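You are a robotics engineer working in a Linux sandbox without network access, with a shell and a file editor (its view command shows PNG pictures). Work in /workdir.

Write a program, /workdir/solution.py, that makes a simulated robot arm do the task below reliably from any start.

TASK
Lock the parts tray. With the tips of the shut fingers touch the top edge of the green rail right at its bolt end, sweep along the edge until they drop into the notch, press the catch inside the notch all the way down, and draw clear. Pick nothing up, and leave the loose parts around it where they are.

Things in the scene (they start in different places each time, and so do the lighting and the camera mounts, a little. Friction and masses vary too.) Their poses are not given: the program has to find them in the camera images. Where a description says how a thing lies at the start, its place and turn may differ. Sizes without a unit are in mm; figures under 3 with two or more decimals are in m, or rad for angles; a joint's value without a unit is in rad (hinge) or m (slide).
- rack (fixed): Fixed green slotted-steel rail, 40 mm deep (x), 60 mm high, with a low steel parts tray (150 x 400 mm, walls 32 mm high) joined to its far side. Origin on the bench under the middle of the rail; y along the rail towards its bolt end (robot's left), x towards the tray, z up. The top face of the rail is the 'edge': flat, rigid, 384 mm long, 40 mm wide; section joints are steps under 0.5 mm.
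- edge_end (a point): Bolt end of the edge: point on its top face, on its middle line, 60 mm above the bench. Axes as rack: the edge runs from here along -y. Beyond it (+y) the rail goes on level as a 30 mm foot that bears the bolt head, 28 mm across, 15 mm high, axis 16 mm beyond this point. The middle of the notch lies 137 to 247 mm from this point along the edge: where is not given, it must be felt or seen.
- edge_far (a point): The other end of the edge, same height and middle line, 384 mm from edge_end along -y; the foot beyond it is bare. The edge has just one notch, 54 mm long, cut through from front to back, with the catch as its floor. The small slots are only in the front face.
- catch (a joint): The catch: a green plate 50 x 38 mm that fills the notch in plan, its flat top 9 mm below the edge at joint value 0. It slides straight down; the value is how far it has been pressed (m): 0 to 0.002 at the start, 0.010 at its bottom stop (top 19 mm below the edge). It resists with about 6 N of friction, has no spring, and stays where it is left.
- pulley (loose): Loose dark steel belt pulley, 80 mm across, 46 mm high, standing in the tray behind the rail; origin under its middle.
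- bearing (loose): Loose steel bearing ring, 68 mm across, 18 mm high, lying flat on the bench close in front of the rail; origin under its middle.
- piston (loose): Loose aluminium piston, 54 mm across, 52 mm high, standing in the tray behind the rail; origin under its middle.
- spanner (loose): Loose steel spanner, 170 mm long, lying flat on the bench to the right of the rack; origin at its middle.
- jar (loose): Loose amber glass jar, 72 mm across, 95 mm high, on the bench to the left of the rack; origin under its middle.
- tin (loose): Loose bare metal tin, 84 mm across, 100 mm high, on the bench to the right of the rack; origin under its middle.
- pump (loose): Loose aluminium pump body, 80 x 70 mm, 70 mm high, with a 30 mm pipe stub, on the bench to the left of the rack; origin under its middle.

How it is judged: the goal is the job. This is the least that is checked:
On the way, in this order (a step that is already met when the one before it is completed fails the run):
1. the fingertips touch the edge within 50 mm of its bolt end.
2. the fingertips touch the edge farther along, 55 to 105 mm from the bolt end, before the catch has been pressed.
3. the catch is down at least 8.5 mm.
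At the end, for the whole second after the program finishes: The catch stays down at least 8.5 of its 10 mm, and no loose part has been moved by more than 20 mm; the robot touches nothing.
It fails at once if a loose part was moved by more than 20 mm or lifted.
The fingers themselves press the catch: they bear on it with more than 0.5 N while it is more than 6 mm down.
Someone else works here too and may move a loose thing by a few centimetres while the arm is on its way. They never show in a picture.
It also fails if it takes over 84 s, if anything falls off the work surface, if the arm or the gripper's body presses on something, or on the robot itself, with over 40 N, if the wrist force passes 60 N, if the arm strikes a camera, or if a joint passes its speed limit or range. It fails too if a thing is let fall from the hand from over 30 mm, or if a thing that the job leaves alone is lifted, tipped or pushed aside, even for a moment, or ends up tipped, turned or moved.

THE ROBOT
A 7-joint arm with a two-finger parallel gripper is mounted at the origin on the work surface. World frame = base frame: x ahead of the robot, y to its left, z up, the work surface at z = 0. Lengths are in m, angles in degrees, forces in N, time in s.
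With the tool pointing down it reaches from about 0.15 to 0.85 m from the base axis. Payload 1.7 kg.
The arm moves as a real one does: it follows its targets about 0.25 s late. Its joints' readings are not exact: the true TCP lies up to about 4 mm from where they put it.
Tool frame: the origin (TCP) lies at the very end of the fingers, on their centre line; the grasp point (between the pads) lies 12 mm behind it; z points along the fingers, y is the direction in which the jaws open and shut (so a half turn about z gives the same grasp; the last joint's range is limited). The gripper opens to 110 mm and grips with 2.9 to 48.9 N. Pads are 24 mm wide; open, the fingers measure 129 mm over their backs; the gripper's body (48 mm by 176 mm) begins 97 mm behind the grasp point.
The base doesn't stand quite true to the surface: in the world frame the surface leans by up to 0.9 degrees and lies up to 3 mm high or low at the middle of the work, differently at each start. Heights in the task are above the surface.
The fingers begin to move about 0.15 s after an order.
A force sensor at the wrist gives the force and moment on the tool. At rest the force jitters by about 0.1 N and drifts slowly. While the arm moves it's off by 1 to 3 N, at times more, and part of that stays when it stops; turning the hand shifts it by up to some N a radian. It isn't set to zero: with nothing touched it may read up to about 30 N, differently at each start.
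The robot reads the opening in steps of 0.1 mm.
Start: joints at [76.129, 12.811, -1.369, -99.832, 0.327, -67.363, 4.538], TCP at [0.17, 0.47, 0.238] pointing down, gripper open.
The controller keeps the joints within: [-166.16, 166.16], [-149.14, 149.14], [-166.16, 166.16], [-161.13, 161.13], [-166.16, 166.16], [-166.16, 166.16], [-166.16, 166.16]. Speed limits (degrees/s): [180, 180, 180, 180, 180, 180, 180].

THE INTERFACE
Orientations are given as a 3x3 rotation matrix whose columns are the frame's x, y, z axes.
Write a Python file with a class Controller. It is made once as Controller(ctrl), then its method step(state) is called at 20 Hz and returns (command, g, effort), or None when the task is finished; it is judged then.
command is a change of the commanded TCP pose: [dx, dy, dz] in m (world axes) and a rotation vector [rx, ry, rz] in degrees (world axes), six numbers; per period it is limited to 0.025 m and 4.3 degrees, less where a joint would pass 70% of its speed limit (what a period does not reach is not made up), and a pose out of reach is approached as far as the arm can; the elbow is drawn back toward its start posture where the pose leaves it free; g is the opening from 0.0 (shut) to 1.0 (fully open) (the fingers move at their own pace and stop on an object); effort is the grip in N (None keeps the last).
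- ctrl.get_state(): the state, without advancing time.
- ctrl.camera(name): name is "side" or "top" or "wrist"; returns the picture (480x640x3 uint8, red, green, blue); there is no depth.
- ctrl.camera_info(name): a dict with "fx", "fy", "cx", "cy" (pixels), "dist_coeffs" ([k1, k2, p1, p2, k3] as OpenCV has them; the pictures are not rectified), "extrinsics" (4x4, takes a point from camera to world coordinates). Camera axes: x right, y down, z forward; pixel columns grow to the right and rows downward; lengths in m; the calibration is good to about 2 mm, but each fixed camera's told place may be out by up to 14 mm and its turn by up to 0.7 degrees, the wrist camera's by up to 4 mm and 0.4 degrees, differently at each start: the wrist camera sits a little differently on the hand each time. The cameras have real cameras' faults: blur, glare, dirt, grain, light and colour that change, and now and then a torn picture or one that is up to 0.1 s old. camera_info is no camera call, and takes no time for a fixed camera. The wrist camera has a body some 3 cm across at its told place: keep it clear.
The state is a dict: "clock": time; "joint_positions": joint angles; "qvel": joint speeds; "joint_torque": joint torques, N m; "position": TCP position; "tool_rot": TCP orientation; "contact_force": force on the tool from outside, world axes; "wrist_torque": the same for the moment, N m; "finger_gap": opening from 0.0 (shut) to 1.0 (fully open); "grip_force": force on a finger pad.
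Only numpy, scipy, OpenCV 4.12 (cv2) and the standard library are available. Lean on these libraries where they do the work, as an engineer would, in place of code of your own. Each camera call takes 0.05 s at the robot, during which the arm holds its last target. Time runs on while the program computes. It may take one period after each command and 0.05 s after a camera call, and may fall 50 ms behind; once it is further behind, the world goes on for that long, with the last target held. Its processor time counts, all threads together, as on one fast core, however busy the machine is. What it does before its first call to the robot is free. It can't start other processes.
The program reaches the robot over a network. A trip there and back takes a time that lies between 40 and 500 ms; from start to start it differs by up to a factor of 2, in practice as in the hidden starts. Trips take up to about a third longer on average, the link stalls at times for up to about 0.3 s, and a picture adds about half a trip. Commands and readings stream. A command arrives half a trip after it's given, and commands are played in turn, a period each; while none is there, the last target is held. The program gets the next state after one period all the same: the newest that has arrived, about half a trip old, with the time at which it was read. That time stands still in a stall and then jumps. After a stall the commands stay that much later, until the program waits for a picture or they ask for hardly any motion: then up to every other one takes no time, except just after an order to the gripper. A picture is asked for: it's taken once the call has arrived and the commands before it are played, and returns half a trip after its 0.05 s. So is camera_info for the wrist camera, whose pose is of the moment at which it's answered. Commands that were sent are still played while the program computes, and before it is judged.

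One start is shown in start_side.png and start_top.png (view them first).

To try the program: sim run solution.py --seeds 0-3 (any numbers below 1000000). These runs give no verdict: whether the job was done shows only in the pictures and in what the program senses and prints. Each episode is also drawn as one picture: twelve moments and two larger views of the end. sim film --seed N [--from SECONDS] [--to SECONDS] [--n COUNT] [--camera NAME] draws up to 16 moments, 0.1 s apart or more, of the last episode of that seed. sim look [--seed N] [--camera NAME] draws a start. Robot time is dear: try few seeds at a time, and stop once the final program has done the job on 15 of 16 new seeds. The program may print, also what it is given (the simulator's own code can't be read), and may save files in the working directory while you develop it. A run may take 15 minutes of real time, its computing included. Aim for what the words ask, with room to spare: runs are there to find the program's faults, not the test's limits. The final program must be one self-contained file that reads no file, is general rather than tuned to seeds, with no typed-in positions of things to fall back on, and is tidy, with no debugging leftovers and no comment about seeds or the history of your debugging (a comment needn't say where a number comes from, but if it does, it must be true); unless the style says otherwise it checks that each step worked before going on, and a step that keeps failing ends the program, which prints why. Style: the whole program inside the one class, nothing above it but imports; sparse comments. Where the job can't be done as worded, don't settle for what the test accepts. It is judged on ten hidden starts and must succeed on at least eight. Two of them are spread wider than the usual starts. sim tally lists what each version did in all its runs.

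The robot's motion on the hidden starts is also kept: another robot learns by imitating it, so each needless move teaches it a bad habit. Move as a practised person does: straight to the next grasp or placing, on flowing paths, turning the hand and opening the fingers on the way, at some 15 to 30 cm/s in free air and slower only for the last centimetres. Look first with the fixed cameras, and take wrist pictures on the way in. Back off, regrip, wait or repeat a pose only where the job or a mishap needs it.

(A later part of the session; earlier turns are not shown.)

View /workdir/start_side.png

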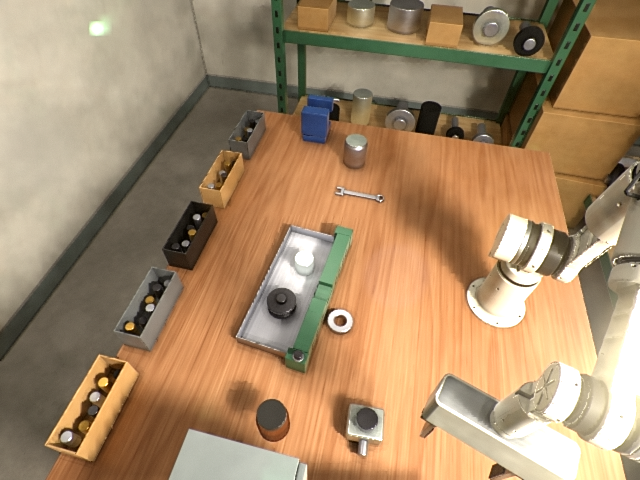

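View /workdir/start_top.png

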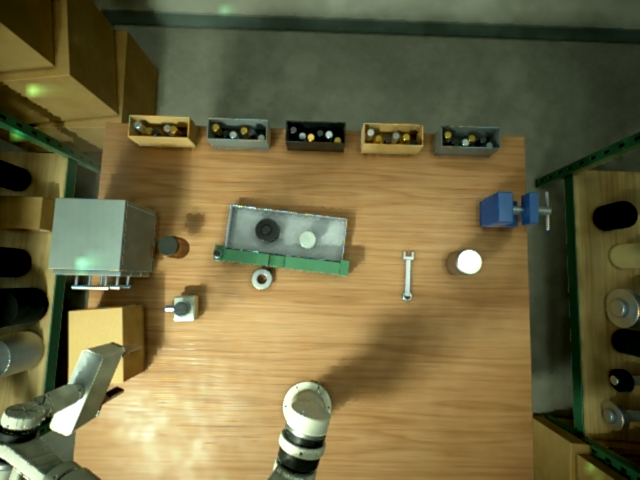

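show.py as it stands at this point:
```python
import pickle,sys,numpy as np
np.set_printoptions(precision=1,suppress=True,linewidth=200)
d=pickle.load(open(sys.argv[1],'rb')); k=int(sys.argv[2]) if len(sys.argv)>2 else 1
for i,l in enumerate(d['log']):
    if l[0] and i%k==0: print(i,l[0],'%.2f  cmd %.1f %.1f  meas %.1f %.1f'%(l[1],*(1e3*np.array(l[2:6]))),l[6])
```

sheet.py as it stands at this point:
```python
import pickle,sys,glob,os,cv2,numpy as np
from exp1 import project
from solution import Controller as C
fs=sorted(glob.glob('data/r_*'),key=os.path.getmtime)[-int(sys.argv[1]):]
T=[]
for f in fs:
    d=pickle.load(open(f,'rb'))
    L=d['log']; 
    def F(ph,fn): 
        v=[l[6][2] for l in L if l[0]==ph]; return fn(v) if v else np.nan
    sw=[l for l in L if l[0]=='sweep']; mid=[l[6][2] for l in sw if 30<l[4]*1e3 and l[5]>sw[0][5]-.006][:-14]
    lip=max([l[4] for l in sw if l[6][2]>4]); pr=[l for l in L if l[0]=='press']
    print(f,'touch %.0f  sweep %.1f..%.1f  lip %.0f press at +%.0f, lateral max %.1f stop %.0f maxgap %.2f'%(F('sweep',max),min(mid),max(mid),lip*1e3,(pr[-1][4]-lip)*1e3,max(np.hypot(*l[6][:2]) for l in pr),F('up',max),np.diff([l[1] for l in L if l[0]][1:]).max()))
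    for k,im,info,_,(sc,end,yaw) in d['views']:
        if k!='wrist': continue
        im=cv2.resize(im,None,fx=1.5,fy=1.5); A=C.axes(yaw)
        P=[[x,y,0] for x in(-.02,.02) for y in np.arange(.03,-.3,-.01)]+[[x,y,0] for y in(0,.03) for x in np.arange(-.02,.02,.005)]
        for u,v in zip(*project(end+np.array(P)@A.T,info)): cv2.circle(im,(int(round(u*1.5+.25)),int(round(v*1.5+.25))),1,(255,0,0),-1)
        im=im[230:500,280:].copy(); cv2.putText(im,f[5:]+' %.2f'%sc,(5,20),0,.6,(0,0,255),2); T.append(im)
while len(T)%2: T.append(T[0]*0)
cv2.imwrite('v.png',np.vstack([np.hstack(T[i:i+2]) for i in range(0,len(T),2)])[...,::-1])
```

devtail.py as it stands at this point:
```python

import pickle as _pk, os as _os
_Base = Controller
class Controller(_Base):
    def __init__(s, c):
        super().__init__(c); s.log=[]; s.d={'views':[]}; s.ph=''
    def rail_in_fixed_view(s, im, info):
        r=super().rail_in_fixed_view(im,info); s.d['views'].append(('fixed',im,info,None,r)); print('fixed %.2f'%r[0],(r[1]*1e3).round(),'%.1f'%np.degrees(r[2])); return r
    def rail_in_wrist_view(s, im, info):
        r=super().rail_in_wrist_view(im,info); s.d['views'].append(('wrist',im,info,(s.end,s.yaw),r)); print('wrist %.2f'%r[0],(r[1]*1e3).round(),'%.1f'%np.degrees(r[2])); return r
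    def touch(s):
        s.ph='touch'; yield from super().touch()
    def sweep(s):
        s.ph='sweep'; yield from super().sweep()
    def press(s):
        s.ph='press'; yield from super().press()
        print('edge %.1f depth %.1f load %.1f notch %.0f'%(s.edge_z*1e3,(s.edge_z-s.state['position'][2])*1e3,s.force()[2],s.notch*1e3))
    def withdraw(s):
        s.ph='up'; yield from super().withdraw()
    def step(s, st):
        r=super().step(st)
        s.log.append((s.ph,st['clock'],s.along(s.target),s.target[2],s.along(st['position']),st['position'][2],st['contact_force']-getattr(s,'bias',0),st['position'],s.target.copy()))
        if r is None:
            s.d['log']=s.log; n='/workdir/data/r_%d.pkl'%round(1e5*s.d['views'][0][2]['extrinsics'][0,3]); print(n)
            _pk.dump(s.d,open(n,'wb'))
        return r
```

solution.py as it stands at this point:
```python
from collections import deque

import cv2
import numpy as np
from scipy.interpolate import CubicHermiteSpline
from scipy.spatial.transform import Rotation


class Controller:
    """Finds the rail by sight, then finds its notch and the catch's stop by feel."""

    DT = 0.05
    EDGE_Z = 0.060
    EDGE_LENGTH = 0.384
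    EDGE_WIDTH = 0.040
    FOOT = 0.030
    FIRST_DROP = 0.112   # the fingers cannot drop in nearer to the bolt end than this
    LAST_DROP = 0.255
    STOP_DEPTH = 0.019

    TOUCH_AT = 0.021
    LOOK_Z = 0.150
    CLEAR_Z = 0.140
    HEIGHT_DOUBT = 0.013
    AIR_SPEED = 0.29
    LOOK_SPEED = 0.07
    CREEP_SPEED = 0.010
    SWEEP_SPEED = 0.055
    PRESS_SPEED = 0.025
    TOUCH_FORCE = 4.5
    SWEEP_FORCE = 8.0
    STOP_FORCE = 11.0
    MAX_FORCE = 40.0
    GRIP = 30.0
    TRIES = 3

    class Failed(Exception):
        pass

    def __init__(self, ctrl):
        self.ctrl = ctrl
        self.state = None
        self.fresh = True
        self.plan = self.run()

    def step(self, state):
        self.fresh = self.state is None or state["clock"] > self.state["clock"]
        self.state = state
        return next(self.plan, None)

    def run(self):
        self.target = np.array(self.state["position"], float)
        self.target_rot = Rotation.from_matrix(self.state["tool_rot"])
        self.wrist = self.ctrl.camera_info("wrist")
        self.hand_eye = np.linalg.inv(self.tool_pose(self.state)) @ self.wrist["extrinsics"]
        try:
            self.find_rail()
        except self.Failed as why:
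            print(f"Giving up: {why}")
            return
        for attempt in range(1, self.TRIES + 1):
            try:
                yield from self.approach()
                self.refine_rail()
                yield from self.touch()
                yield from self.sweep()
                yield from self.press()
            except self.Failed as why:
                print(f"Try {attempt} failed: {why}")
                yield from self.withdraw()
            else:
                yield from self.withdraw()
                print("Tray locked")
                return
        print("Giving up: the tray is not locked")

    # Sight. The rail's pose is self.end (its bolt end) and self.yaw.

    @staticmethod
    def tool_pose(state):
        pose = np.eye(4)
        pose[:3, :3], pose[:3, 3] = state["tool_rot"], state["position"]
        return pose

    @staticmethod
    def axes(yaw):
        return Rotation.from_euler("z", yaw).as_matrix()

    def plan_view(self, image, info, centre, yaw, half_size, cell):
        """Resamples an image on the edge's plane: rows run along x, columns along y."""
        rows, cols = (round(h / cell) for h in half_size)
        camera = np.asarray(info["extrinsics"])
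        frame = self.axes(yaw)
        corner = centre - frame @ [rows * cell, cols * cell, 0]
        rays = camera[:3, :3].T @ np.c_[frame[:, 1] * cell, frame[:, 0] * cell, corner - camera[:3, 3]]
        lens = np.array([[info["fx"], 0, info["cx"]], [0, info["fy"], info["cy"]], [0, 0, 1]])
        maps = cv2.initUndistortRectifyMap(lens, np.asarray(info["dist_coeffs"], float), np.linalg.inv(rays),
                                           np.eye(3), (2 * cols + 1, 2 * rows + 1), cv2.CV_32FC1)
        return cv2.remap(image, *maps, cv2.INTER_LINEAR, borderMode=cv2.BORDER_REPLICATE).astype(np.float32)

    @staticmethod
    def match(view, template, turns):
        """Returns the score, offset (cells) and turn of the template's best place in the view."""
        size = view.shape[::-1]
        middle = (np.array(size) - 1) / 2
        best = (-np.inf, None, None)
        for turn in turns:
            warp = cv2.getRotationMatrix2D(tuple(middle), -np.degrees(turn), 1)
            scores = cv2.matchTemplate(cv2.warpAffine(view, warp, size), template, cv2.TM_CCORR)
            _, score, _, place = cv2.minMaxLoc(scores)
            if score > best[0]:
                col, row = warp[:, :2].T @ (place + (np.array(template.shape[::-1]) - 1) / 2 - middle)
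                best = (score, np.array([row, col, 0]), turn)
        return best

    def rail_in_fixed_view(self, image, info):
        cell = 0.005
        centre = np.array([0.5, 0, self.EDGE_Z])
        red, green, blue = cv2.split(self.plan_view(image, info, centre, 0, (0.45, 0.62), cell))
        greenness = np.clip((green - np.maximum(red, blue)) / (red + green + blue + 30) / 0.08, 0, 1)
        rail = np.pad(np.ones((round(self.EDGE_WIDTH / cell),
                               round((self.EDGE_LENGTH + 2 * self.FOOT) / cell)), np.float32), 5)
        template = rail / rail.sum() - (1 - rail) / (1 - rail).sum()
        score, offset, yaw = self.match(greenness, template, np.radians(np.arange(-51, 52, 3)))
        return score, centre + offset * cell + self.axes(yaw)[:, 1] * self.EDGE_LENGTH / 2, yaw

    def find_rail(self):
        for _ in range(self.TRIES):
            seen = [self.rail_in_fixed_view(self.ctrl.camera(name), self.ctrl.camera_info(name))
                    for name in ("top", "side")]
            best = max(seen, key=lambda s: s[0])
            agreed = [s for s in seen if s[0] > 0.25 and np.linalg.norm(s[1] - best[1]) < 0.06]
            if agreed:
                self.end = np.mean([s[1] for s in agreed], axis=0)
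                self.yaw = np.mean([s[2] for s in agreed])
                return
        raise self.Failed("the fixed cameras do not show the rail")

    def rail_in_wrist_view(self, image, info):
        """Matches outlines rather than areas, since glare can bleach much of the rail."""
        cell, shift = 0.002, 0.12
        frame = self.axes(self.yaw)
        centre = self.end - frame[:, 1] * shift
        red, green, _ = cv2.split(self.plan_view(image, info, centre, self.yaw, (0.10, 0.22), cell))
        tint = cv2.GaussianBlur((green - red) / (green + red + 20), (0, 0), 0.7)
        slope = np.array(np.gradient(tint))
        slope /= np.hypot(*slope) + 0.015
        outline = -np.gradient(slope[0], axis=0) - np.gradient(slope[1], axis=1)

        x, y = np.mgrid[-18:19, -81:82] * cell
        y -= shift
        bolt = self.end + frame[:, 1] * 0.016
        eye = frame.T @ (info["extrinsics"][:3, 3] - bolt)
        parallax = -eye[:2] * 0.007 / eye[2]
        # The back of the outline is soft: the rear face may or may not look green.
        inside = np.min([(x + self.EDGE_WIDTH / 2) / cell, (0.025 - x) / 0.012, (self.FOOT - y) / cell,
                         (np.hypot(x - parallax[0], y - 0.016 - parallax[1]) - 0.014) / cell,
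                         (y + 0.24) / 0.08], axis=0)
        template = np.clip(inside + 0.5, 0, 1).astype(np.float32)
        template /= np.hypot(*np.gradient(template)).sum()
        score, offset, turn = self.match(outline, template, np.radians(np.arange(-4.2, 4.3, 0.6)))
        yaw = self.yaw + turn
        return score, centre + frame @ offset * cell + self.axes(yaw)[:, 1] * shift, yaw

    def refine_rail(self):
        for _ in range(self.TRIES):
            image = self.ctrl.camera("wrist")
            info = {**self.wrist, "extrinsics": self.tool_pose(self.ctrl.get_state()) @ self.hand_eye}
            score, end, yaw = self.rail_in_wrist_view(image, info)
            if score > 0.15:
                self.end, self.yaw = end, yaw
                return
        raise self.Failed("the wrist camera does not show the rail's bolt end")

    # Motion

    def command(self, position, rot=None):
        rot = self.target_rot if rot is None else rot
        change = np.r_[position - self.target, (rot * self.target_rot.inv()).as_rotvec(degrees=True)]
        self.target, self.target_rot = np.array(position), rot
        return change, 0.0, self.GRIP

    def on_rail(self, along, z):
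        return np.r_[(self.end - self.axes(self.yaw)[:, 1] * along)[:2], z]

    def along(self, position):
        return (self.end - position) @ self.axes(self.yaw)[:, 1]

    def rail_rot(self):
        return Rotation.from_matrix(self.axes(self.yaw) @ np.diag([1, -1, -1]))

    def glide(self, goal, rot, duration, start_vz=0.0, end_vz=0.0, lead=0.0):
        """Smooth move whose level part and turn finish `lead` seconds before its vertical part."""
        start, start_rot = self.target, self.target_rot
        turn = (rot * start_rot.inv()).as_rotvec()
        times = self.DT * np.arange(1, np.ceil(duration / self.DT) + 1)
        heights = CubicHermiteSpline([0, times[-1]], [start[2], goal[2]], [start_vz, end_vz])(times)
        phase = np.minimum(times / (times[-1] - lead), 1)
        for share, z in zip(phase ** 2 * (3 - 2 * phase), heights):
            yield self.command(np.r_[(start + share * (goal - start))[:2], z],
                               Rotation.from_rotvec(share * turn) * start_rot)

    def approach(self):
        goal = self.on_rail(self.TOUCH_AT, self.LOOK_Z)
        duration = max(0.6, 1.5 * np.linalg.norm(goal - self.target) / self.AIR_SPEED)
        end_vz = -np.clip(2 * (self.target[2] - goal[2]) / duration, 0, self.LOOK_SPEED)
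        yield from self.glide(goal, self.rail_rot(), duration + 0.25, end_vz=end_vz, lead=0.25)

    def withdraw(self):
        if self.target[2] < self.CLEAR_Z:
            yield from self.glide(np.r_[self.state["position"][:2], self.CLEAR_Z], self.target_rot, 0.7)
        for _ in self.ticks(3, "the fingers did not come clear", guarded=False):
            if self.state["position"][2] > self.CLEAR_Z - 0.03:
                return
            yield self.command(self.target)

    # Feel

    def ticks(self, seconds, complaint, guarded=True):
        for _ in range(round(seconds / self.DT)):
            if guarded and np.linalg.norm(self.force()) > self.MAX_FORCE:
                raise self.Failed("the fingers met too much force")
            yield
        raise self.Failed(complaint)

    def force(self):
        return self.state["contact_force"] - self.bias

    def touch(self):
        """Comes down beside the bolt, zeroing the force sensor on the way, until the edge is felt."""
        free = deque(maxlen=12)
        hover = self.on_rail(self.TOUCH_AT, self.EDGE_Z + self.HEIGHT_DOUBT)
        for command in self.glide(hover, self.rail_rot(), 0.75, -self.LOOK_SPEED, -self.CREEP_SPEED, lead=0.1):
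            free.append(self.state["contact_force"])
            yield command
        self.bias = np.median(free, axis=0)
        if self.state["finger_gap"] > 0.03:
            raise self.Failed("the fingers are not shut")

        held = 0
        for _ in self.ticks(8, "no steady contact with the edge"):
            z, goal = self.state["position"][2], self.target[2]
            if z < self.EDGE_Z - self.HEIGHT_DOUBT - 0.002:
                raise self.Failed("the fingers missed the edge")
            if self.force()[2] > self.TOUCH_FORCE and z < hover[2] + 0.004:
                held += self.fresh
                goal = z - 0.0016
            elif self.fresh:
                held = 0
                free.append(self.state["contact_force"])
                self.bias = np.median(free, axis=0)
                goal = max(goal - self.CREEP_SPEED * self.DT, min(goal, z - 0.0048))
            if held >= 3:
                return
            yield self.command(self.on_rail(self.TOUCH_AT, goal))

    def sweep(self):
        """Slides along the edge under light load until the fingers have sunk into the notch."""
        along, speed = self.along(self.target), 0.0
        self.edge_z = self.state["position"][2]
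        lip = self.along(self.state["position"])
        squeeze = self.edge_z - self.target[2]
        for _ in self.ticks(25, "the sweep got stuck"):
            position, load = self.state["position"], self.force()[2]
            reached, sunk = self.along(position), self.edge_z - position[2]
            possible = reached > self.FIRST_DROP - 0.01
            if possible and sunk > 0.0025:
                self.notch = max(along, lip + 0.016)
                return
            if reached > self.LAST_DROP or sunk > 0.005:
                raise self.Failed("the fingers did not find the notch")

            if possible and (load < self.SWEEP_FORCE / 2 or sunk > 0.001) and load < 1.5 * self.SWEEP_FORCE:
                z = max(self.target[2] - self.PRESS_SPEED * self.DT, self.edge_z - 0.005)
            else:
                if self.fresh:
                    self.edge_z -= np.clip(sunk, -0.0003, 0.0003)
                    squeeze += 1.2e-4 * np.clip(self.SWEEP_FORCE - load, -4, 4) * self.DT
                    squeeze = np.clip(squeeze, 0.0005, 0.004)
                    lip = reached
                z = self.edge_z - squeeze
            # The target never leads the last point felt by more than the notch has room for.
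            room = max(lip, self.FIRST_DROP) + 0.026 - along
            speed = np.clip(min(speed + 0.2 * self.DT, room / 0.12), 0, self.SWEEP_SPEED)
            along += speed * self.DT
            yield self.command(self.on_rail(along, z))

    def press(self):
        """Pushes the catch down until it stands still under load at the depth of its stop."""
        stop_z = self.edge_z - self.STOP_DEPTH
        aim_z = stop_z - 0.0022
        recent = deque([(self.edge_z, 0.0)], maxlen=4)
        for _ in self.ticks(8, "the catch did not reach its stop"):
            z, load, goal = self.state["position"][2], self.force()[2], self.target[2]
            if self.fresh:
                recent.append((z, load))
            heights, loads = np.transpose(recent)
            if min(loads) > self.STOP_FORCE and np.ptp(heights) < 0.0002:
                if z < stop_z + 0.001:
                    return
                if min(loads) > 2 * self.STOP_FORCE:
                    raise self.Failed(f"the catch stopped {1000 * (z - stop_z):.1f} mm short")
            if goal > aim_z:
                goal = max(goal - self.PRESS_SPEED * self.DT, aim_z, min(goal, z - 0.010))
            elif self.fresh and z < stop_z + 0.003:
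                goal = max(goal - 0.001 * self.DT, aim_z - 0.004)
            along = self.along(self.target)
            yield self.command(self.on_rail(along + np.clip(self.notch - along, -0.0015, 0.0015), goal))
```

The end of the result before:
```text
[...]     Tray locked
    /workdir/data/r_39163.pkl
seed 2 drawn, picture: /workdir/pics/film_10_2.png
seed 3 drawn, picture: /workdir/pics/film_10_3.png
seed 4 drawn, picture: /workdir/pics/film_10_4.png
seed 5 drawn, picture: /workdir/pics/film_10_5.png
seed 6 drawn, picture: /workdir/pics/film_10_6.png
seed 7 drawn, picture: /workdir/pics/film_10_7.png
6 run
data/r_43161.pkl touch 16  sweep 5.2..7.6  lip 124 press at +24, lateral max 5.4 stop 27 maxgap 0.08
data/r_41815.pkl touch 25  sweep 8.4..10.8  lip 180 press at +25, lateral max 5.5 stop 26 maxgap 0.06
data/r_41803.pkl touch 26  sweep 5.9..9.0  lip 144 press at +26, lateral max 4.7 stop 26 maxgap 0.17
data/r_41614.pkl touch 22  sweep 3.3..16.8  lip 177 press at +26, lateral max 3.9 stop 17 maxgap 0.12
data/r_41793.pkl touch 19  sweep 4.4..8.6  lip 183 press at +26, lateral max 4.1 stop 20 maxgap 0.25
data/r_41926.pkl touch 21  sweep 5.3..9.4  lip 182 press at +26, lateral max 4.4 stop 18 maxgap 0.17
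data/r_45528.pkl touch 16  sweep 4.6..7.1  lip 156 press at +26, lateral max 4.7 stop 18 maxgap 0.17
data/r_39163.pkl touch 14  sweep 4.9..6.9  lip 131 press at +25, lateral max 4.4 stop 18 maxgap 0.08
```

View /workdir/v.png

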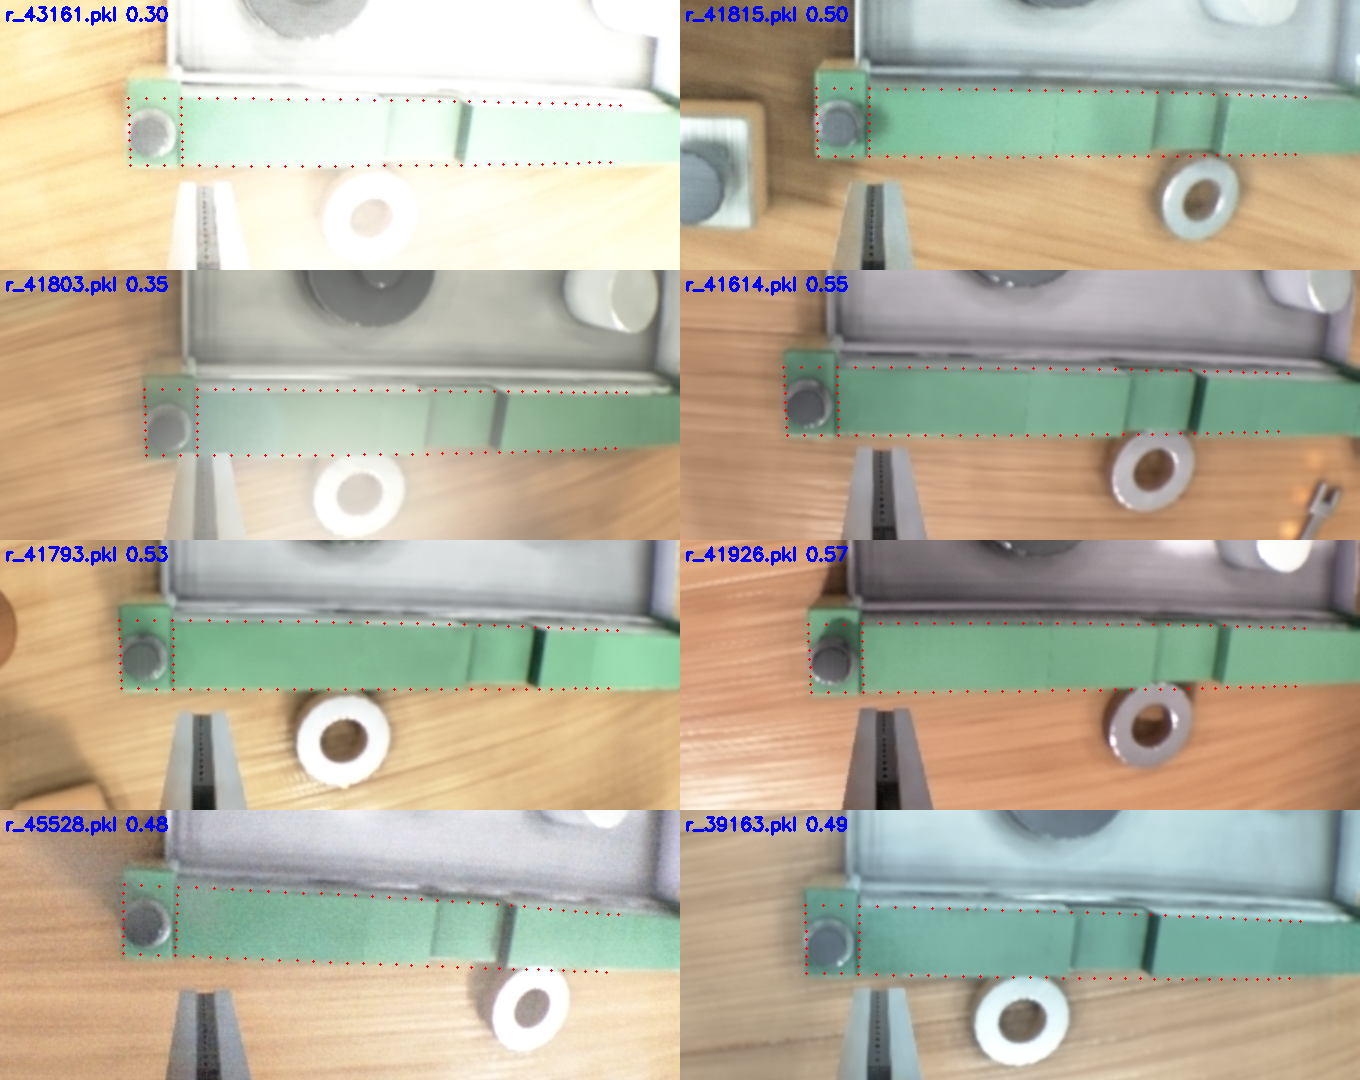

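```bash
cd /workdir; python3 show.py data/r_41614.pkl | grep -v up | tail -n +25
cat > t2.py <<'E'
import pickle,glob,numpy as np,cv2,sys
src=open('solution.py').read()
alt=src.replace("(green - np.maximum(red, blue))","np.minimum(green - red, 2 * green - red - blue)")
D=[pickle.load(open(f,'rb')) for f in glob.glob('data/r_*')]
for code in (src,alt):
    ns={}; exec(code,ns); c=ns['Controller'](None)
    for gain in ([1,1,1],[.85,1,1.25],[1.2,1,.8],[.9,1.08,.9],[1.1,.92,1.1],[2,2,2],[.35,.35,.35]):
        o=[]
        for d in D:
            w=[v for v in d['views'] if v[0]=='wrist'][-1][4]
            for v in d['views'][:2]:
                r=c.rail_in_fixed_view(np.clip(v[1]*np.array(gain),0,255).astype('u1'),v[2]); o.append((r[0],np.linalg.norm(r[1]-w[1])*1e3))
        print(gain,' '.join('%.2f/%.0f'%x for x in o))
rng=np.random.default_rng(0)
for d in D:
    v=[v for v in d['views'] if v[0]=='wrist'][-1]; e=[]
    for k in range(14):
        c.end=v[4][1]+np.r_[rng.uniform(-.04,.04,2),0]; c.yaw=v[4][2]+rng.uniform(-.05,.05)
        r=c.rail_in_wrist_view(np.clip(v[1]*rng.uniform(.85,1.2,3),0,255).astype('u1'),v[2]); e.append((r[0],np.linalg.norm(r[1]-v[4][1])*1e3,np.degrees(abs(r[2]-v[4][2]))))
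    e=np.array(e); f=[]
    for off in ([.11,0,0],[-.1,0,0],[0,-.1,0]):
        c.end=v[4][1]+c.axes(v[4][2])@off; c.yaw=v[4][2]; f.append(c.rail_in_wrist_view(v[1],v[2])[0])
    print('min score %.2f max err %.1f mm %.1f deg'%(e[:,0].min(),e[:,1].max(),e[:,2].max()),'false',np.round(f,2))
E
python3 t2.py
```

```text
93 touch 5.08  cmd 21.0 71.0  meas 21.1 74.2 [ 0.3 -0.7  0.3]
94 touch 5.13  cmd 21.0 70.5  meas 21.0 73.7 [ 0.3 -0.3  0.3]
95 touch 5.18  cmd 21.0 70.0  meas 21.0 73.2 [-0.1 -0.1  0. ]
96 touch 5.23  cmd 21.0 69.5  meas 21.0 72.6 [-0.1 -0.2  0.1]
97 touch 5.28  cmd 21.0 69.0  meas 21.0 72.1 [ 0.1  0.  -0.2]
98 touch 5.33  cmd 21.0 68.5  meas 21.0 71.6 [0.2 0.3 0.3]
99 touch 5.38  cmd 21.0 68.0  meas 21.0 71.3 [ 0.2 -0.   0.3]
100 touch 5.43  cmd 21.0 67.5  meas 21.0 70.9 [-0.1  0.1  0.4]
101 touch 5.48  cmd 21.0 67.0  meas 21.0 70.5 [-0.  -0.1  0.3]
102 touch 5.53  cmd 21.0 66.5  meas 21.0 70.1 [ 0.1  0.3 -0. ]
103 touch 5.58  cmd 21.0 66.0  meas 21.0 69.7 [0.1 0.1 0. ]
104 touch 5.63  cmd 21.0 65.5  meas 21.0 69.3 [ 0.1 -0.1  0. ]
105 touch 5.68  cmd 21.0 65.0  meas 21.0 68.8 [-0.2  0.   0.2]
106 touch 5.72  cmd 21.0 64.5  meas 21.0 68.4 [ 0.1 -0.3  0.6]
107 touch 5.78  cmd 21.0 64.0  meas 21.0 67.9 [ 0.1 -0.3  0.1]
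108 touch 5.83  cmd 21.0 63.5  meas 21.0 67.5 [ 0.2 -0.2  0. ]
109 touch 5.88  cmd 21.0 63.0  meas 21.0 67.1 [-0.2  0.4 -0.2]
110 touch 5.92  cmd 21.0 62.5  meas 21.0 66.7 [-0.6  0.3 -0.2]
111 touch 5.98  cmd 21.0 62.0  meas 21.0 66.2 [-0.2  0.2  0.1]
112 touch 6.03  cmd 21.0 61.5  meas 21.0 65.8 [-0.2  0.1  0.1]
113 touch 6.08  cmd 21.0 61.0  meas 20.9 65.4 [-0.3  0.  -0.3]
114 touch 6.13  cmd 21.0 60.5  meas 20.9 65.1 [-0.   0.1  0.1]
115 touch 6.17  cmd 21.0 60.0  meas 20.9 64.7 [-0.1 -0.1  0.2]
116 touch 6.22  cmd 21.0 59.5  meas 20.9 64.3 [-0.4  0.  -0. ]
117 touch 6.28  cmd 21.0 59.0  meas 20.9 63.6 [0.1 0.1 0.1]
118 touch 6.33  cmd 21.0 58.5  meas 20.9 63.0 [-0.1 -0.1 -0.3]
119 touch 6.38  cmd 21.0 58.0  meas 20.9 62.3 [ 0.2  0.1 -0.1]
120 touch 6.43  cmd 21.0 57.5  meas 21.0 61.7 [ 0.1 -0.2 -0. ]
121 touch 6.47  cmd 21.0 57.0  meas 21.0 61.2 [-0.2 -0.4  0.1]
122 touch 6.53  cmd 21.0 56.5  meas 21.0 60.5 [-0.4  0.   0.3]
123 touch 6.58  cmd 21.0 58.8  meas 21.0 60.4 [-3.4  0.9 11.1]
124 touch 6.63  cmd 21.0 58.8  meas 21.0 60.4 [-5.3  1.4 15.7]
125 sweep 6.67  cmd 21.5 58.8  meas 21.0 60.3 [-7.   1.3 19.5]
126 sweep 6.73  cmd 22.5 58.8  meas 21.0 60.3 [-7.2  1.5 21.6]
127 sweep 6.78  cmd 24.0 58.8  meas 21.0 60.3 [-6.8  1.1 19.6]
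128 sweep 6.83  cmd 26.0 58.9  meas 21.0 60.4 [-6.   1.2 17.6]
129 sweep 6.88  cmd 28.5 58.9  meas 21.0 60.4 [-5.4  1.2 16.4]
130 sweep 6.93  cmd 31.3 58.9  meas 21.0 60.4 [-5.2  1.8 16.1]
131 sweep 6.98  cmd 34.0 59.0  meas 21.0 60.4 [-5.5  2.9 15.8]
132 sweep 7.03  cmd 36.8 59.0  meas 21.0 60.4 [-6.1  4.  16.1]
133 sweep 7.08  cmd 39.5 59.0  meas 21.0 60.4 [-6.9  6.6 17.1]
134 sweep 7.12  cmd 42.3 59.0  meas 21.1 60.4 [-8.   9.1 17.7]
135 sweep 7.18  cmd 45.0 59.0  meas 21.1 60.4 [-8.5 12.7 18.6]
136 sweep 7.23  cmd 47.8 59.1  meas 21.4 60.4 [-7.  13.5 17.6]
137 sweep 7.28  cmd 50.5 59.1  meas 22.7 60.4 [-4.7 13.2 16.6]
138 sweep 7.32  cmd 53.3 59.1  meas 24.1 60.4 [-4.4 13.2 15.7]
139 sweep 7.32  cmd 56.0 59.1  meas 24.1 60.4 [-4.4 13.2 15.7]
140 sweep 7.43  cmd 58.8 59.1  meas 31.4 60.4 [-0.9 10.1 11.1]
141 sweep 7.48  cmd 61.5 59.1  meas 35.1 60.4 [-0.2  8.6  9.8]
142 sweep 7.53  cmd 64.3 59.1  meas 38.7 60.4 [1.  6.1 7.4]
143 sweep 7.58  cmd 67.0 59.1  meas 41.6 60.4 [0.  4.8 5.4]
144 sweep 7.62  cmd 69.8 59.1  meas 45.0 60.4 [0.4 3.5 3.3]
145 sweep 7.68  cmd 72.5 59.1  meas 48.8 60.4 [-0.8  3.4  4.3]
146 sweep 7.73  cmd 75.3 59.0  meas 51.7 60.3 [-0.1  4.1  5.8]
147 sweep 7.78  cmd 78.0 59.0  meas 53.5 60.3 [-1.  6.  8.]
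148 sweep 7.83  cmd 80.8 59.0  meas 55.1 60.2 [-1.6 11.6 14.7]
149 sweep 7.88  cmd 83.5 59.0  meas 55.8 60.2 [-2.6 13.6 16.8]
150 sweep 7.93  cmd 86.3 59.0  meas 57.3 60.3 [-2.5 13.1 15.5]
151 sweep 7.98  cmd 89.0 59.1  meas 60.1 60.3 [-1.1  9.8 11.1]
152 sweep 8.03  cmd 91.8 59.1  meas 64.5 60.3 [-0.4  5.4  7.6]
153 sweep 8.08  cmd 94.5 59.1  meas 68.1 60.2 [0.2 8.2 9.6]
154 sweep 8.13  cmd 97.3 59.0  meas 71.1 60.2 [-1.   7.   9.3]
155 sweep 8.18  cmd 100.0 59.0  meas 73.9 60.2 [-0.8  7.2  9.3]
156 sweep 8.23  cmd 102.8 59.0  meas 76.6 60.2 [-1.   8.2  9.3]
157 sweep 8.28  cmd 105.5 59.1  meas 78.9 60.2 [-1.3  8.6  9.5]
158 sweep 8.33  cmd 108.3 59.0  meas 82.2 60.2 [-0.2  7.6  9.1]
159 sweep 8.38  cmd 111.0 59.1  meas 84.9 60.2 [-0.9  7.3 10.1]
160 sweep 8.43  cmd 113.8 59.1  meas 87.7 60.2 [-0.4  7.3  9.7]
161 sweep 8.48  cmd 116.5 59.1  meas 90.5 60.2 [-0.4  7.8  9.3]
162 sweep 8.53  cmd 119.3 59.0  meas 92.7 60.2 [-0.1  7.8  8.8]
163 sweep 8.57  cmd 122.0 59.0  meas 95.5 60.2 [0.2 7.9 9.1]
164 sweep 8.63  cmd 124.8 59.0  meas 98.7 60.2 [-0.7  8.2  9. ]
165 sweep 8.68  cmd 127.5 59.0  meas 101.5 60.1 [-0.3  7.7  9.3]
166 sweep 8.73  cmd 130.3 59.0  meas 104.4 60.1 [-0.5  7.7  7.9]
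167 sweep 8.78  cmd 133.0 59.0  meas 107.2 60.1 [-1.   7.8  9. ]
168 sweep 8.83  cmd 135.1 59.0  meas 109.9 60.1 [-1.1  7.8  9.1]
169 sweep 8.88  cmd 136.6 59.0  meas 112.7 60.1 [-0.6  6.8  8.7]
170 sweep 8.93  cmd 138.6 58.9  meas 115.7 60.0 [0.4 5.1 6.6]
171 sweep 8.98  cmd 141.1 58.8  meas 118.9 59.9 [1.  6.8 8.6]
172 sweep 9.03  cmd 143.5 58.8  meas 120.9 59.9 [0.2 7.2 7.9]
173 sweep 9.08  cmd 146.2 58.8  meas 123.8 59.9 [-0.2  8.3  8.2]
174 sweep 9.13  cmd 148.7 58.8  meas 126.3 59.9 [-0.4  7.2  7.8]
175 sweep 9.18  cmd 151.1 58.8  meas 128.5 59.9 [-0.3  7.3  8.6]
176 sweep 9.23  cmd 153.4 58.8  meas 130.6 59.9 [-0.7  8.   8.8]
177 sweep 9.28  cmd 155.6 58.8  meas 132.7 59.9 [-1.   7.9  9.4]
178 sweep 9.33  cmd 157.8 58.8  meas 134.9 59.8 [-1.2  7.5  9.3]
179 sweep 9.38  cmd 160.1 58.8  meas 137.2 59.8 [-1.3  7.9  9. ]
180 sweep 9.43  cmd 162.4 58.8  meas 139.6 59.8 [-1.4  8.1  9.5]
181 sweep 9.48  cmd 164.7 58.8  meas 142.0 59.8 [-0.7  7.4 10. ]
182 sweep 9.53  cmd 167.1 58.8  meas 144.4 59.8 [-0.8  7.9 10.2]
183 sweep 9.57  cmd 169.3 58.8  meas 146.4 59.8 [-0.5  7.7 10. ]
184 sweep 9.63  cmd 171.7 58.8  meas 149.1 59.8 [-1.   8.3  9.7]
185 sweep 9.68  cmd 174.1 58.8  meas 151.4 59.8 [-0.7  7.8  9.8]
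186 sweep 9.73  cmd 176.4 58.8  meas 153.7 59.8 [-0.4  7.5  9.6]
187 sweep 9.78  cmd 178.6 58.8  meas 155.6 59.8 [-0.8  8.2  9.7]
188 sweep 9.83  cmd 180.9 58.8  meas 158.3 59.8 [-0.7  7.6  9.3]
189 sweep 9.88  cmd 183.2 58.8  meas 160.2 59.8 [-0.6  7.7  9.2]
190 sweep 9.93  cmd 185.4 58.8  meas 162.6 59.8 [-0.   7.7  9.7]
191 sweep 9.98  cmd 187.9 58.8  meas 165.4 59.8 [-0.4  6.8  8. ]
192 sweep 10.03  cmd 190.4 58.8  meas 167.9 59.7 [-0.7  8.1  8.2]
193 sweep 10.07  cmd 192.7 58.8  meas 169.8 59.7 [0.  8.4 8.6]
194 sweep 10.13  cmd 195.1 58.8  meas 172.5 59.7 [-0.9  7.4  9.1]
195 sweep 10.18  cmd 197.5 58.8  meas 174.8 59.7 [-0.6  7.4  8.6]
196 sweep 10.23  cmd 199.9 58.7  meas 177.3 59.7 [-0.2  5.1  7.3]
197 sweep 10.28  cmd 201.3 57.5  meas 180.7 59.4 [ 0.6 -1.1  0.7]
198 sweep 10.33  cmd 202.1 56.2  meas 184.7 58.8 [-0.5 -1.1 -0.1]
199 sweep 10.38  cmd 202.6 55.0  meas 187.8 58.2 [-0.4  0.4 -0.6]
200 sweep 10.43  cmd 202.9 54.7  meas 190.7 58.0 [-1.3 -0.3 -0.8]
201 sweep 10.47  cmd 203.0 54.7  meas 193.2 58.2 [-0.6 -0.4 -0.6]
202 sweep 10.53  cmd 203.1 54.7  meas 196.3 58.3 [ 0.  -0.2  0.3]
203 sweep 10.57  cmd 203.2 54.7  meas 198.1 58.2 [-0.1 -0.1 -0.4]
204 sweep 10.62  cmd 203.2 54.7  meas 199.6 57.7 [ 0.  -0.7 -1. ]
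205 press 10.68  cmd 203.2 53.4  meas 200.6 57.0 [-0.3 -0.4 -0.7]
206 press 10.73  cmd 203.2 52.2  meas 201.4 56.2 [ 0.5 -0.3 -0.8]
207 press 10.78  cmd 203.2 50.9  meas 201.9 55.7 [-0.2 -0.1 -0.5]
208 press 10.83  cmd 203.2 49.7  meas 202.2 55.4 [-0.3  0.1 -0.2]
209 press 10.88  cmd 203.2 48.4  meas 202.5 55.2 [ 0.  -0.3 -0.2]
210 press 10.93  cmd 203.2 47.2  meas 202.7 55.0 [-0.  -0.2  0.2]
211 press 10.98  cmd 203.2 45.9  meas 202.8 54.7 [ 0.1 -0.3 -0.1]
212 press 11.03  cmd 203.2 44.7  meas 203.0 54.2 [-0.2 -0.2 -0.1]
213 press 11.08  cmd 203.2 43.5  meas 203.1 53.5 [ 0.2  0.2 -0.6]
214 press 11.08  cmd 203.2 43.5  meas 203.1 53.5 [ 0.2  0.2 -0.6]
215 press 11.18  cmd 203.2 42.2  meas 203.3 51.7 [ 0.1  0.  -0.3]
216 press 11.22  cmd 203.2 41.0  meas 203.2 50.4 [-0.2 -0.   0.3]
217 press 11.28  cmd 203.2 39.7  meas 203.3 49.4 [-1.1  0.5  4.9]
218 press 11.33  cmd 203.2 38.6  meas 203.3 48.6 [-1.3  0.7  5.6]
219 press 11.38  cmd 203.2 38.5  meas 203.3 47.6 [-1.1  0.9  6. ]
220 press 11.43  cmd 203.2 38.5  meas 203.3 46.7 [-1.2  0.8  5.9]
221 press 11.48  cmd 203.2 38.5  meas 203.3 45.8 [-1.9  0.8  5.4]
222 press 11.53  cmd 203.2 38.5  meas 203.3 44.8 [-1.7  1.   6. ]
223 press 11.58  cmd 203.2 38.5  meas 203.3 43.8 [-1.6  1.   6.2]
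224 press 11.63  cmd 203.2 38.4  meas 203.3 42.7 [-1.1  0.5  6.1]
225 press 11.68  cmd 203.2 38.4  meas 203.3 41.9 [-0.9  0.6  5.5]
226 press 11.73  cmd 203.2 38.3  meas 203.3 41.3 [-0.8  0.7  5.2]
227 press 11.78  cmd 203.2 38.3  meas 203.3 40.9 [-1.7  0.6  8.1]
228 press 11.83  cmd 203.2 38.2  meas 203.3 40.8 [-2.1  0.9  9.3]
229 press 11.88  cmd 203.2 38.2  meas 203.3 40.8 [-2.4  1.3 10.3]
230 press 11.93  cmd 203.2 38.1  meas 203.3 40.8 [-2.7  1.4 10.6]
231 press 11.98  cmd 203.2 38.1  meas 203.3 40.8 [-2.6  1.6 11.6]
232 press 12.03  cmd 203.2 38.0  meas 203.3 40.8 [-3.1  1.5 12.4]
233 press 12.08  cmd 203.2 38.0  meas 203.3 40.8 [-3.4  1.8 13.3]
[1, 1, 1] 0.49/6 0.57/23 0.71/10 0.85/1 0.79/2 0.69/16 0.76/13 0.64/19 0.74/21 0.83/10 0.56/18 0.75/21 0.81/18 0.66/27 0.85/12 0.79/10
[0.85, 1, 1.25] 0.03/445 0.17/411 0.05/17 0.78/24 0.25/7 0.22/42 0.17/18 0.15/38 0.08/37 0.14/25 0.02/12 0.27/36 0.62/11 0.12/46 0.43/16 0.78/10
[1.2, 1, 0.8] 0.83/1 0.63/16 0.70/9 0.79/1 0.64/2 0.75/16 0.73/8 0.73/16 0.81/19 0.80/5 0.32/18 0.73/13 0.81/18 0.77/27 0.77/5 0.59/8
[0.9, 1.08, 0.9] 0.75/8 0.56/30 0.62/10 0.70/4 0.58/2 0.46/17 0.65/13 0.55/19 0.62/21 0.62/14 0.58/14 0.53/25 0.58/11 0.63/32 0.63/12 0.76/10
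[1.1, 0.92, 1.1] 0.00/132 0.06/19 0.09/10 0.77/1 0.28/2 0.12/17 0.23/14 0.10/19 0.11/21 0.24/5 0.04/18 0.22/18 0.64/18 0.07/27 0.47/12 0.55/8
[2, 2, 2] 0.27/6 0.03/90 0.43/10 0.86/1 0.83/2 0.10/268 0.78/13 0.16/37 0.77/21 0.09/104 0.39/14 0.30/15 0.81/18 0.56/27 0.85/12 0.80/10
[0.35, 0.35, 0.35] 0.42/6 0.53/19 0.63/10 0.85/1 0.73/2 0.62/16 0.67/13 0.57/19 0.62/21 0.78/10 0.49/18 0.70/21 0.79/18 0.56/27 0.83/12 0.76/5
[1, 1, 1] 0.84/1 0.76/16 0.85/9 0.85/1 0.80/2 0.73/16 0.81/13 0.73/16 0.75/19 0.79/10 0.69/18 0.77/13 0.81/18 0.81/27 0.84/12 0.79/10
[0.85, 1, 1.25] 0.80/6 0.67/30 0.84/10 0.79/4 0.82/2 0.56/17 0.82/13 0.68/19 0.83/21 0.83/14 0.78/14 0.70/21 0.75/16 0.78/32 0.86/12 0.81/10
[1.2, 1, 0.8] 0.83/1 0.63/16 0.70/9 0.79/1 0.64/2 0.75/16 0.73/8 0.73/16 0.81/19 0.80/5 0.32/18 0.73/13 0.81/18 0.77/27 0.77/5 0.59/8
[0.9, 1.08, 0.9] 0.52/8 0.52/30 0.59/10 0.70/4 0.58/2 0.44/17 0.63/13 0.52/23 0.53/21 0.55/14 0.54/14 0.51/30 0.57/11 0.53/32 0.62/12 0.76/10
[1.1, 0.92, 1.1] 0.73/1 0.52/16 0.61/9 0.78/1 0.58/2 0.70/16 0.68/14 0.69/16 0.75/21 0.79/5 0.26/18 0.70/13 0.79/18 0.74/27 0.74/10 0.55/8
[2, 2, 2] 0.82/1 0.05/120 0.82/9 0.86/1 0.84/2 0.18/23 0.81/13 0.42/27 0.76/19 0.55/14 0.63/18 0.73/21 0.81/18 0.81/27 0.84/8 0.80/10
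[0.35, 0.35, 0.35] 0.84/1 0.76/16 0.84/9 0.85/1 0.79/2 0.74/16 0.80/13 0.74/16 0.75/19 0.79/10 0.64/18 0.77/13 0.81/18 0.81/27 0.84/12 0.76/5
min score 0.56 max err 1.7 mm 0.9 deg false [0.19 0.12 0.45]
min score 0.54 max err 1.8 mm 1.4 deg false [0.19 0.1  0.44]
min score 0.48 max err 1.4 mm 0.6 deg false [0.23 0.09 0.39]
min score 0.45 max err 1.7 mm 0.9 deg false [0.19 0.1  0.38]
min score 0.49 max err 1.4 mm 0.6 deg false [0.22 0.1  0.38]
min score 0.13 max err 1.7 mm 3.1 deg false [0.13 0.08 0.2 ]
min score 0.31 max err 1.8 mm 0.7 deg false [0.2  0.06 0.37]
min score 0.52 max err 1.9 mm 0.8 deg false [0.19 0.16 0.41]
```

```bash
cd /workdir; python3 - <<'E'
s=open('solution.py').read()
def rep(a,b):
    global s
    assert s.count(a)==1,a
    s=s.replace(a,b)
rep("""        greenness = np.clip((green - np.maximum(red, blue)) / (red + green + blue + 30) / 0.08, 0, 1)
""","""        excess = np.minimum(green - red, 2 * green - red - blue)
        greenness = np.clip(excess / (red + green + blue + 30) / 0.08, 0, 1)
""")
rep("if score > 0.15:","if score > 0.13 and np.linalg.norm(end - self.end) < 0.055:")
rep("np.arange(-4.2, 4.3, 0.6)","np.arange(-4.8, 4.9, 0.6)")
rep("np.clip(self.SWEEP_FORCE - load, -4, 4)","np.clip(self.SWEEP_FORCE - load, -7, 5)")
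rep("room = max(lip, self.FIRST_DROP) + 0.026 - along","room = min(max(lip, self.FIRST_DROP) + 0.026, reached + 0.038) - along")
a=s.index("        try:\n            self.find_rail()"); b=s.index("    # Sight.")
s=s[:a]+'''        try:
            self.find_rail()
            yield from self.lock_tray()
        except self.Failed as why:
            print(f"Giving up: {why}")

    def lock_tray(self):
        for attempt in range(1, self.TRIES + 1):
            try:
                yield from self.approach()
                self.refine_rail()
                yield from self.touch()
                yield from self.sweep()
                depth = yield from self.press()
            except self.Failed as why:
                print(f"Try {attempt} failed: {why}")
                yield from self.withdraw()
            else:
                yield from self.withdraw()
                print(f"Tray locked: catch pressed {1000 * self.notch:.0f} mm from the bolt end, "
                      f"to {1000 * depth:.1f} mm below the edge")
                return
        raise self.Failed("every try failed")

'''+s[b:]
rep("""                if z < stop_z + 0.001:
                    return
""","""                if z < stop_z + 0.001:
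                    return self.edge_z - z
""")
rep("""        self.fresh = True
        self.plan""","""        self.fresh = True
        self.target = self.target_rot = self.wrist = self.hand_eye = None
        self.end = self.yaw = self.bias = self.edge_z = self.notch = None
        self.plan""")
rep("FIRST_DROP = 0.112   #","FIRST_DROP = 0.112  #")
open('solution.py','w').write(s)
t=open('devtail.py').read()
t=t.replace("s.ph='press'; yield from super().press()","s.ph='press'; r=yield from super().press()").replace("s.notch*1e3))\n","s.notch*1e3)); return r\n").replace("getattr(s,'bias',0)","(0 if s.bias is None else s.bias)")
open('devtail.py','w').write(t)
open('inject.py','w').write(s+t+'''
_B2=Controller
class Controller(_B2):
    n=0
    def refine_rail(s):
        super().refine_rail(); s.n+=1
        if s.n==1: s.end=s.end-s.axes(s.yaw)[:,0]*.045
''')
E
sim run inject.py --seeds 8; cat solution.py devtail.py > dev.py; sim run dev.py --seeds 9-11; python3 sheet.py 3
```

```text
seed 8: ran (20.66 s, 0.06 s of it while the program computed)
  peaks (forces smoothed over 0.04 s; joint_speed as a share of its limit): {'wrist_N': 28.08, 'joint_speed': 0.14}
  printed:
    fixed 0.83 [466. 260.  60.] 9.0
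    fixed 0.84 [462. 254.  60.] 9.0
    wrist 0.49 [465. 265.  60.] 9.0
    Try 1 failed: the fingers missed the edge
    wrist 0.49 [464. 265.  60.] 9.0
    edge 61.0 depth 18.8 load 19.6 notch 210
    Tray locked: catch pressed 210 mm from the bolt end, to 18.8 mm below the edge
    /workdir/data/r_44468.pkl
seed 8 drawn, picture: /workdir/pics/film_11_8.png
1 run
seed 9: ran (13.13 s, 0.06 s of it while the program computed)
  peaks (forces smoothed over 0.04 s; joint_speed as a share of its limit): {'wrist_N': 24.86, 'joint_speed': 0.16}
  printed:
    fixed 0.77 [616. 117.  60.] 9.0
    fixed 0.83 [599. 159.  60.] 9.0
    wrist 0.47 [606. 107.  60.] 9.0
    edge 59.9 depth 18.6 load 13.9 notch 149
    Tray locked: catch pressed 149 mm from the bolt end, to 18.6 mm below the edge
    /workdir/data/r_43585.pkl
seed 10: ran (16.8 s, 0.05 s of it while the program computed)
  peaks (forces smoothed over 0.04 s; joint_speed as a share of its limit): {'wrist_N': 20.49, 'joint_speed': 0.15}
  printed:
    fixed 0.86 [606. 128.  60.] -12.0
    fixed 0.79 [601. 149.  60.] -12.0
    wrist 0.50 [609. 125.  60.] -13.2
    edge 62.4 depth 18.8 load 13.7 notch 240
    Tray locked: catch pressed 240 mm from the bolt end, to 18.8 mm below the edge
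    /workdir/data/r_45808.pkl
seed 11: ran (14.65 s)
  peaks (forces smoothed over 0.04 s; joint_speed as a share of its limit): {'wrist_N': 21.26, 'joint_speed': 0.14}
  printed:
    fixed 0.51 [641. 228.  60.] -15.0
    fixed 0.77 [668. 231.  60.] -15.0
    wrist 0.49 [661. 226.  60.] -17.4
    edge 58.6 depth 18.7 load 12.9 notch 147
    Tray locked: catch pressed 147 mm from the bolt end, to 18.7 mm below the edge
    /workdir/data/r_40348.pkl
seed 9 drawn, picture: /workdir/pics/film_14_9.png
seed 10 drawn, picture: /workdir/pics/film_14_10.png
seed 11 drawn, picture: /workdir/pics/film_14_11.png
3 run
data/r_43585.pkl touch 21  sweep 4.2..10.0  lip 123 press at +26, lateral max 3.8 stop 18 maxgap 0.07
data/r_40348.pkl touch 21  sweep 5.3..7.1  lip 121 press at +26, lateral max 3.8 stop 15 maxgap 0.23
data/r_45808.pkl touch 20  sweep 4.6..9.3  lip 214 press at +26, lateral max 4.2 stop 16 maxgap 0.28
```

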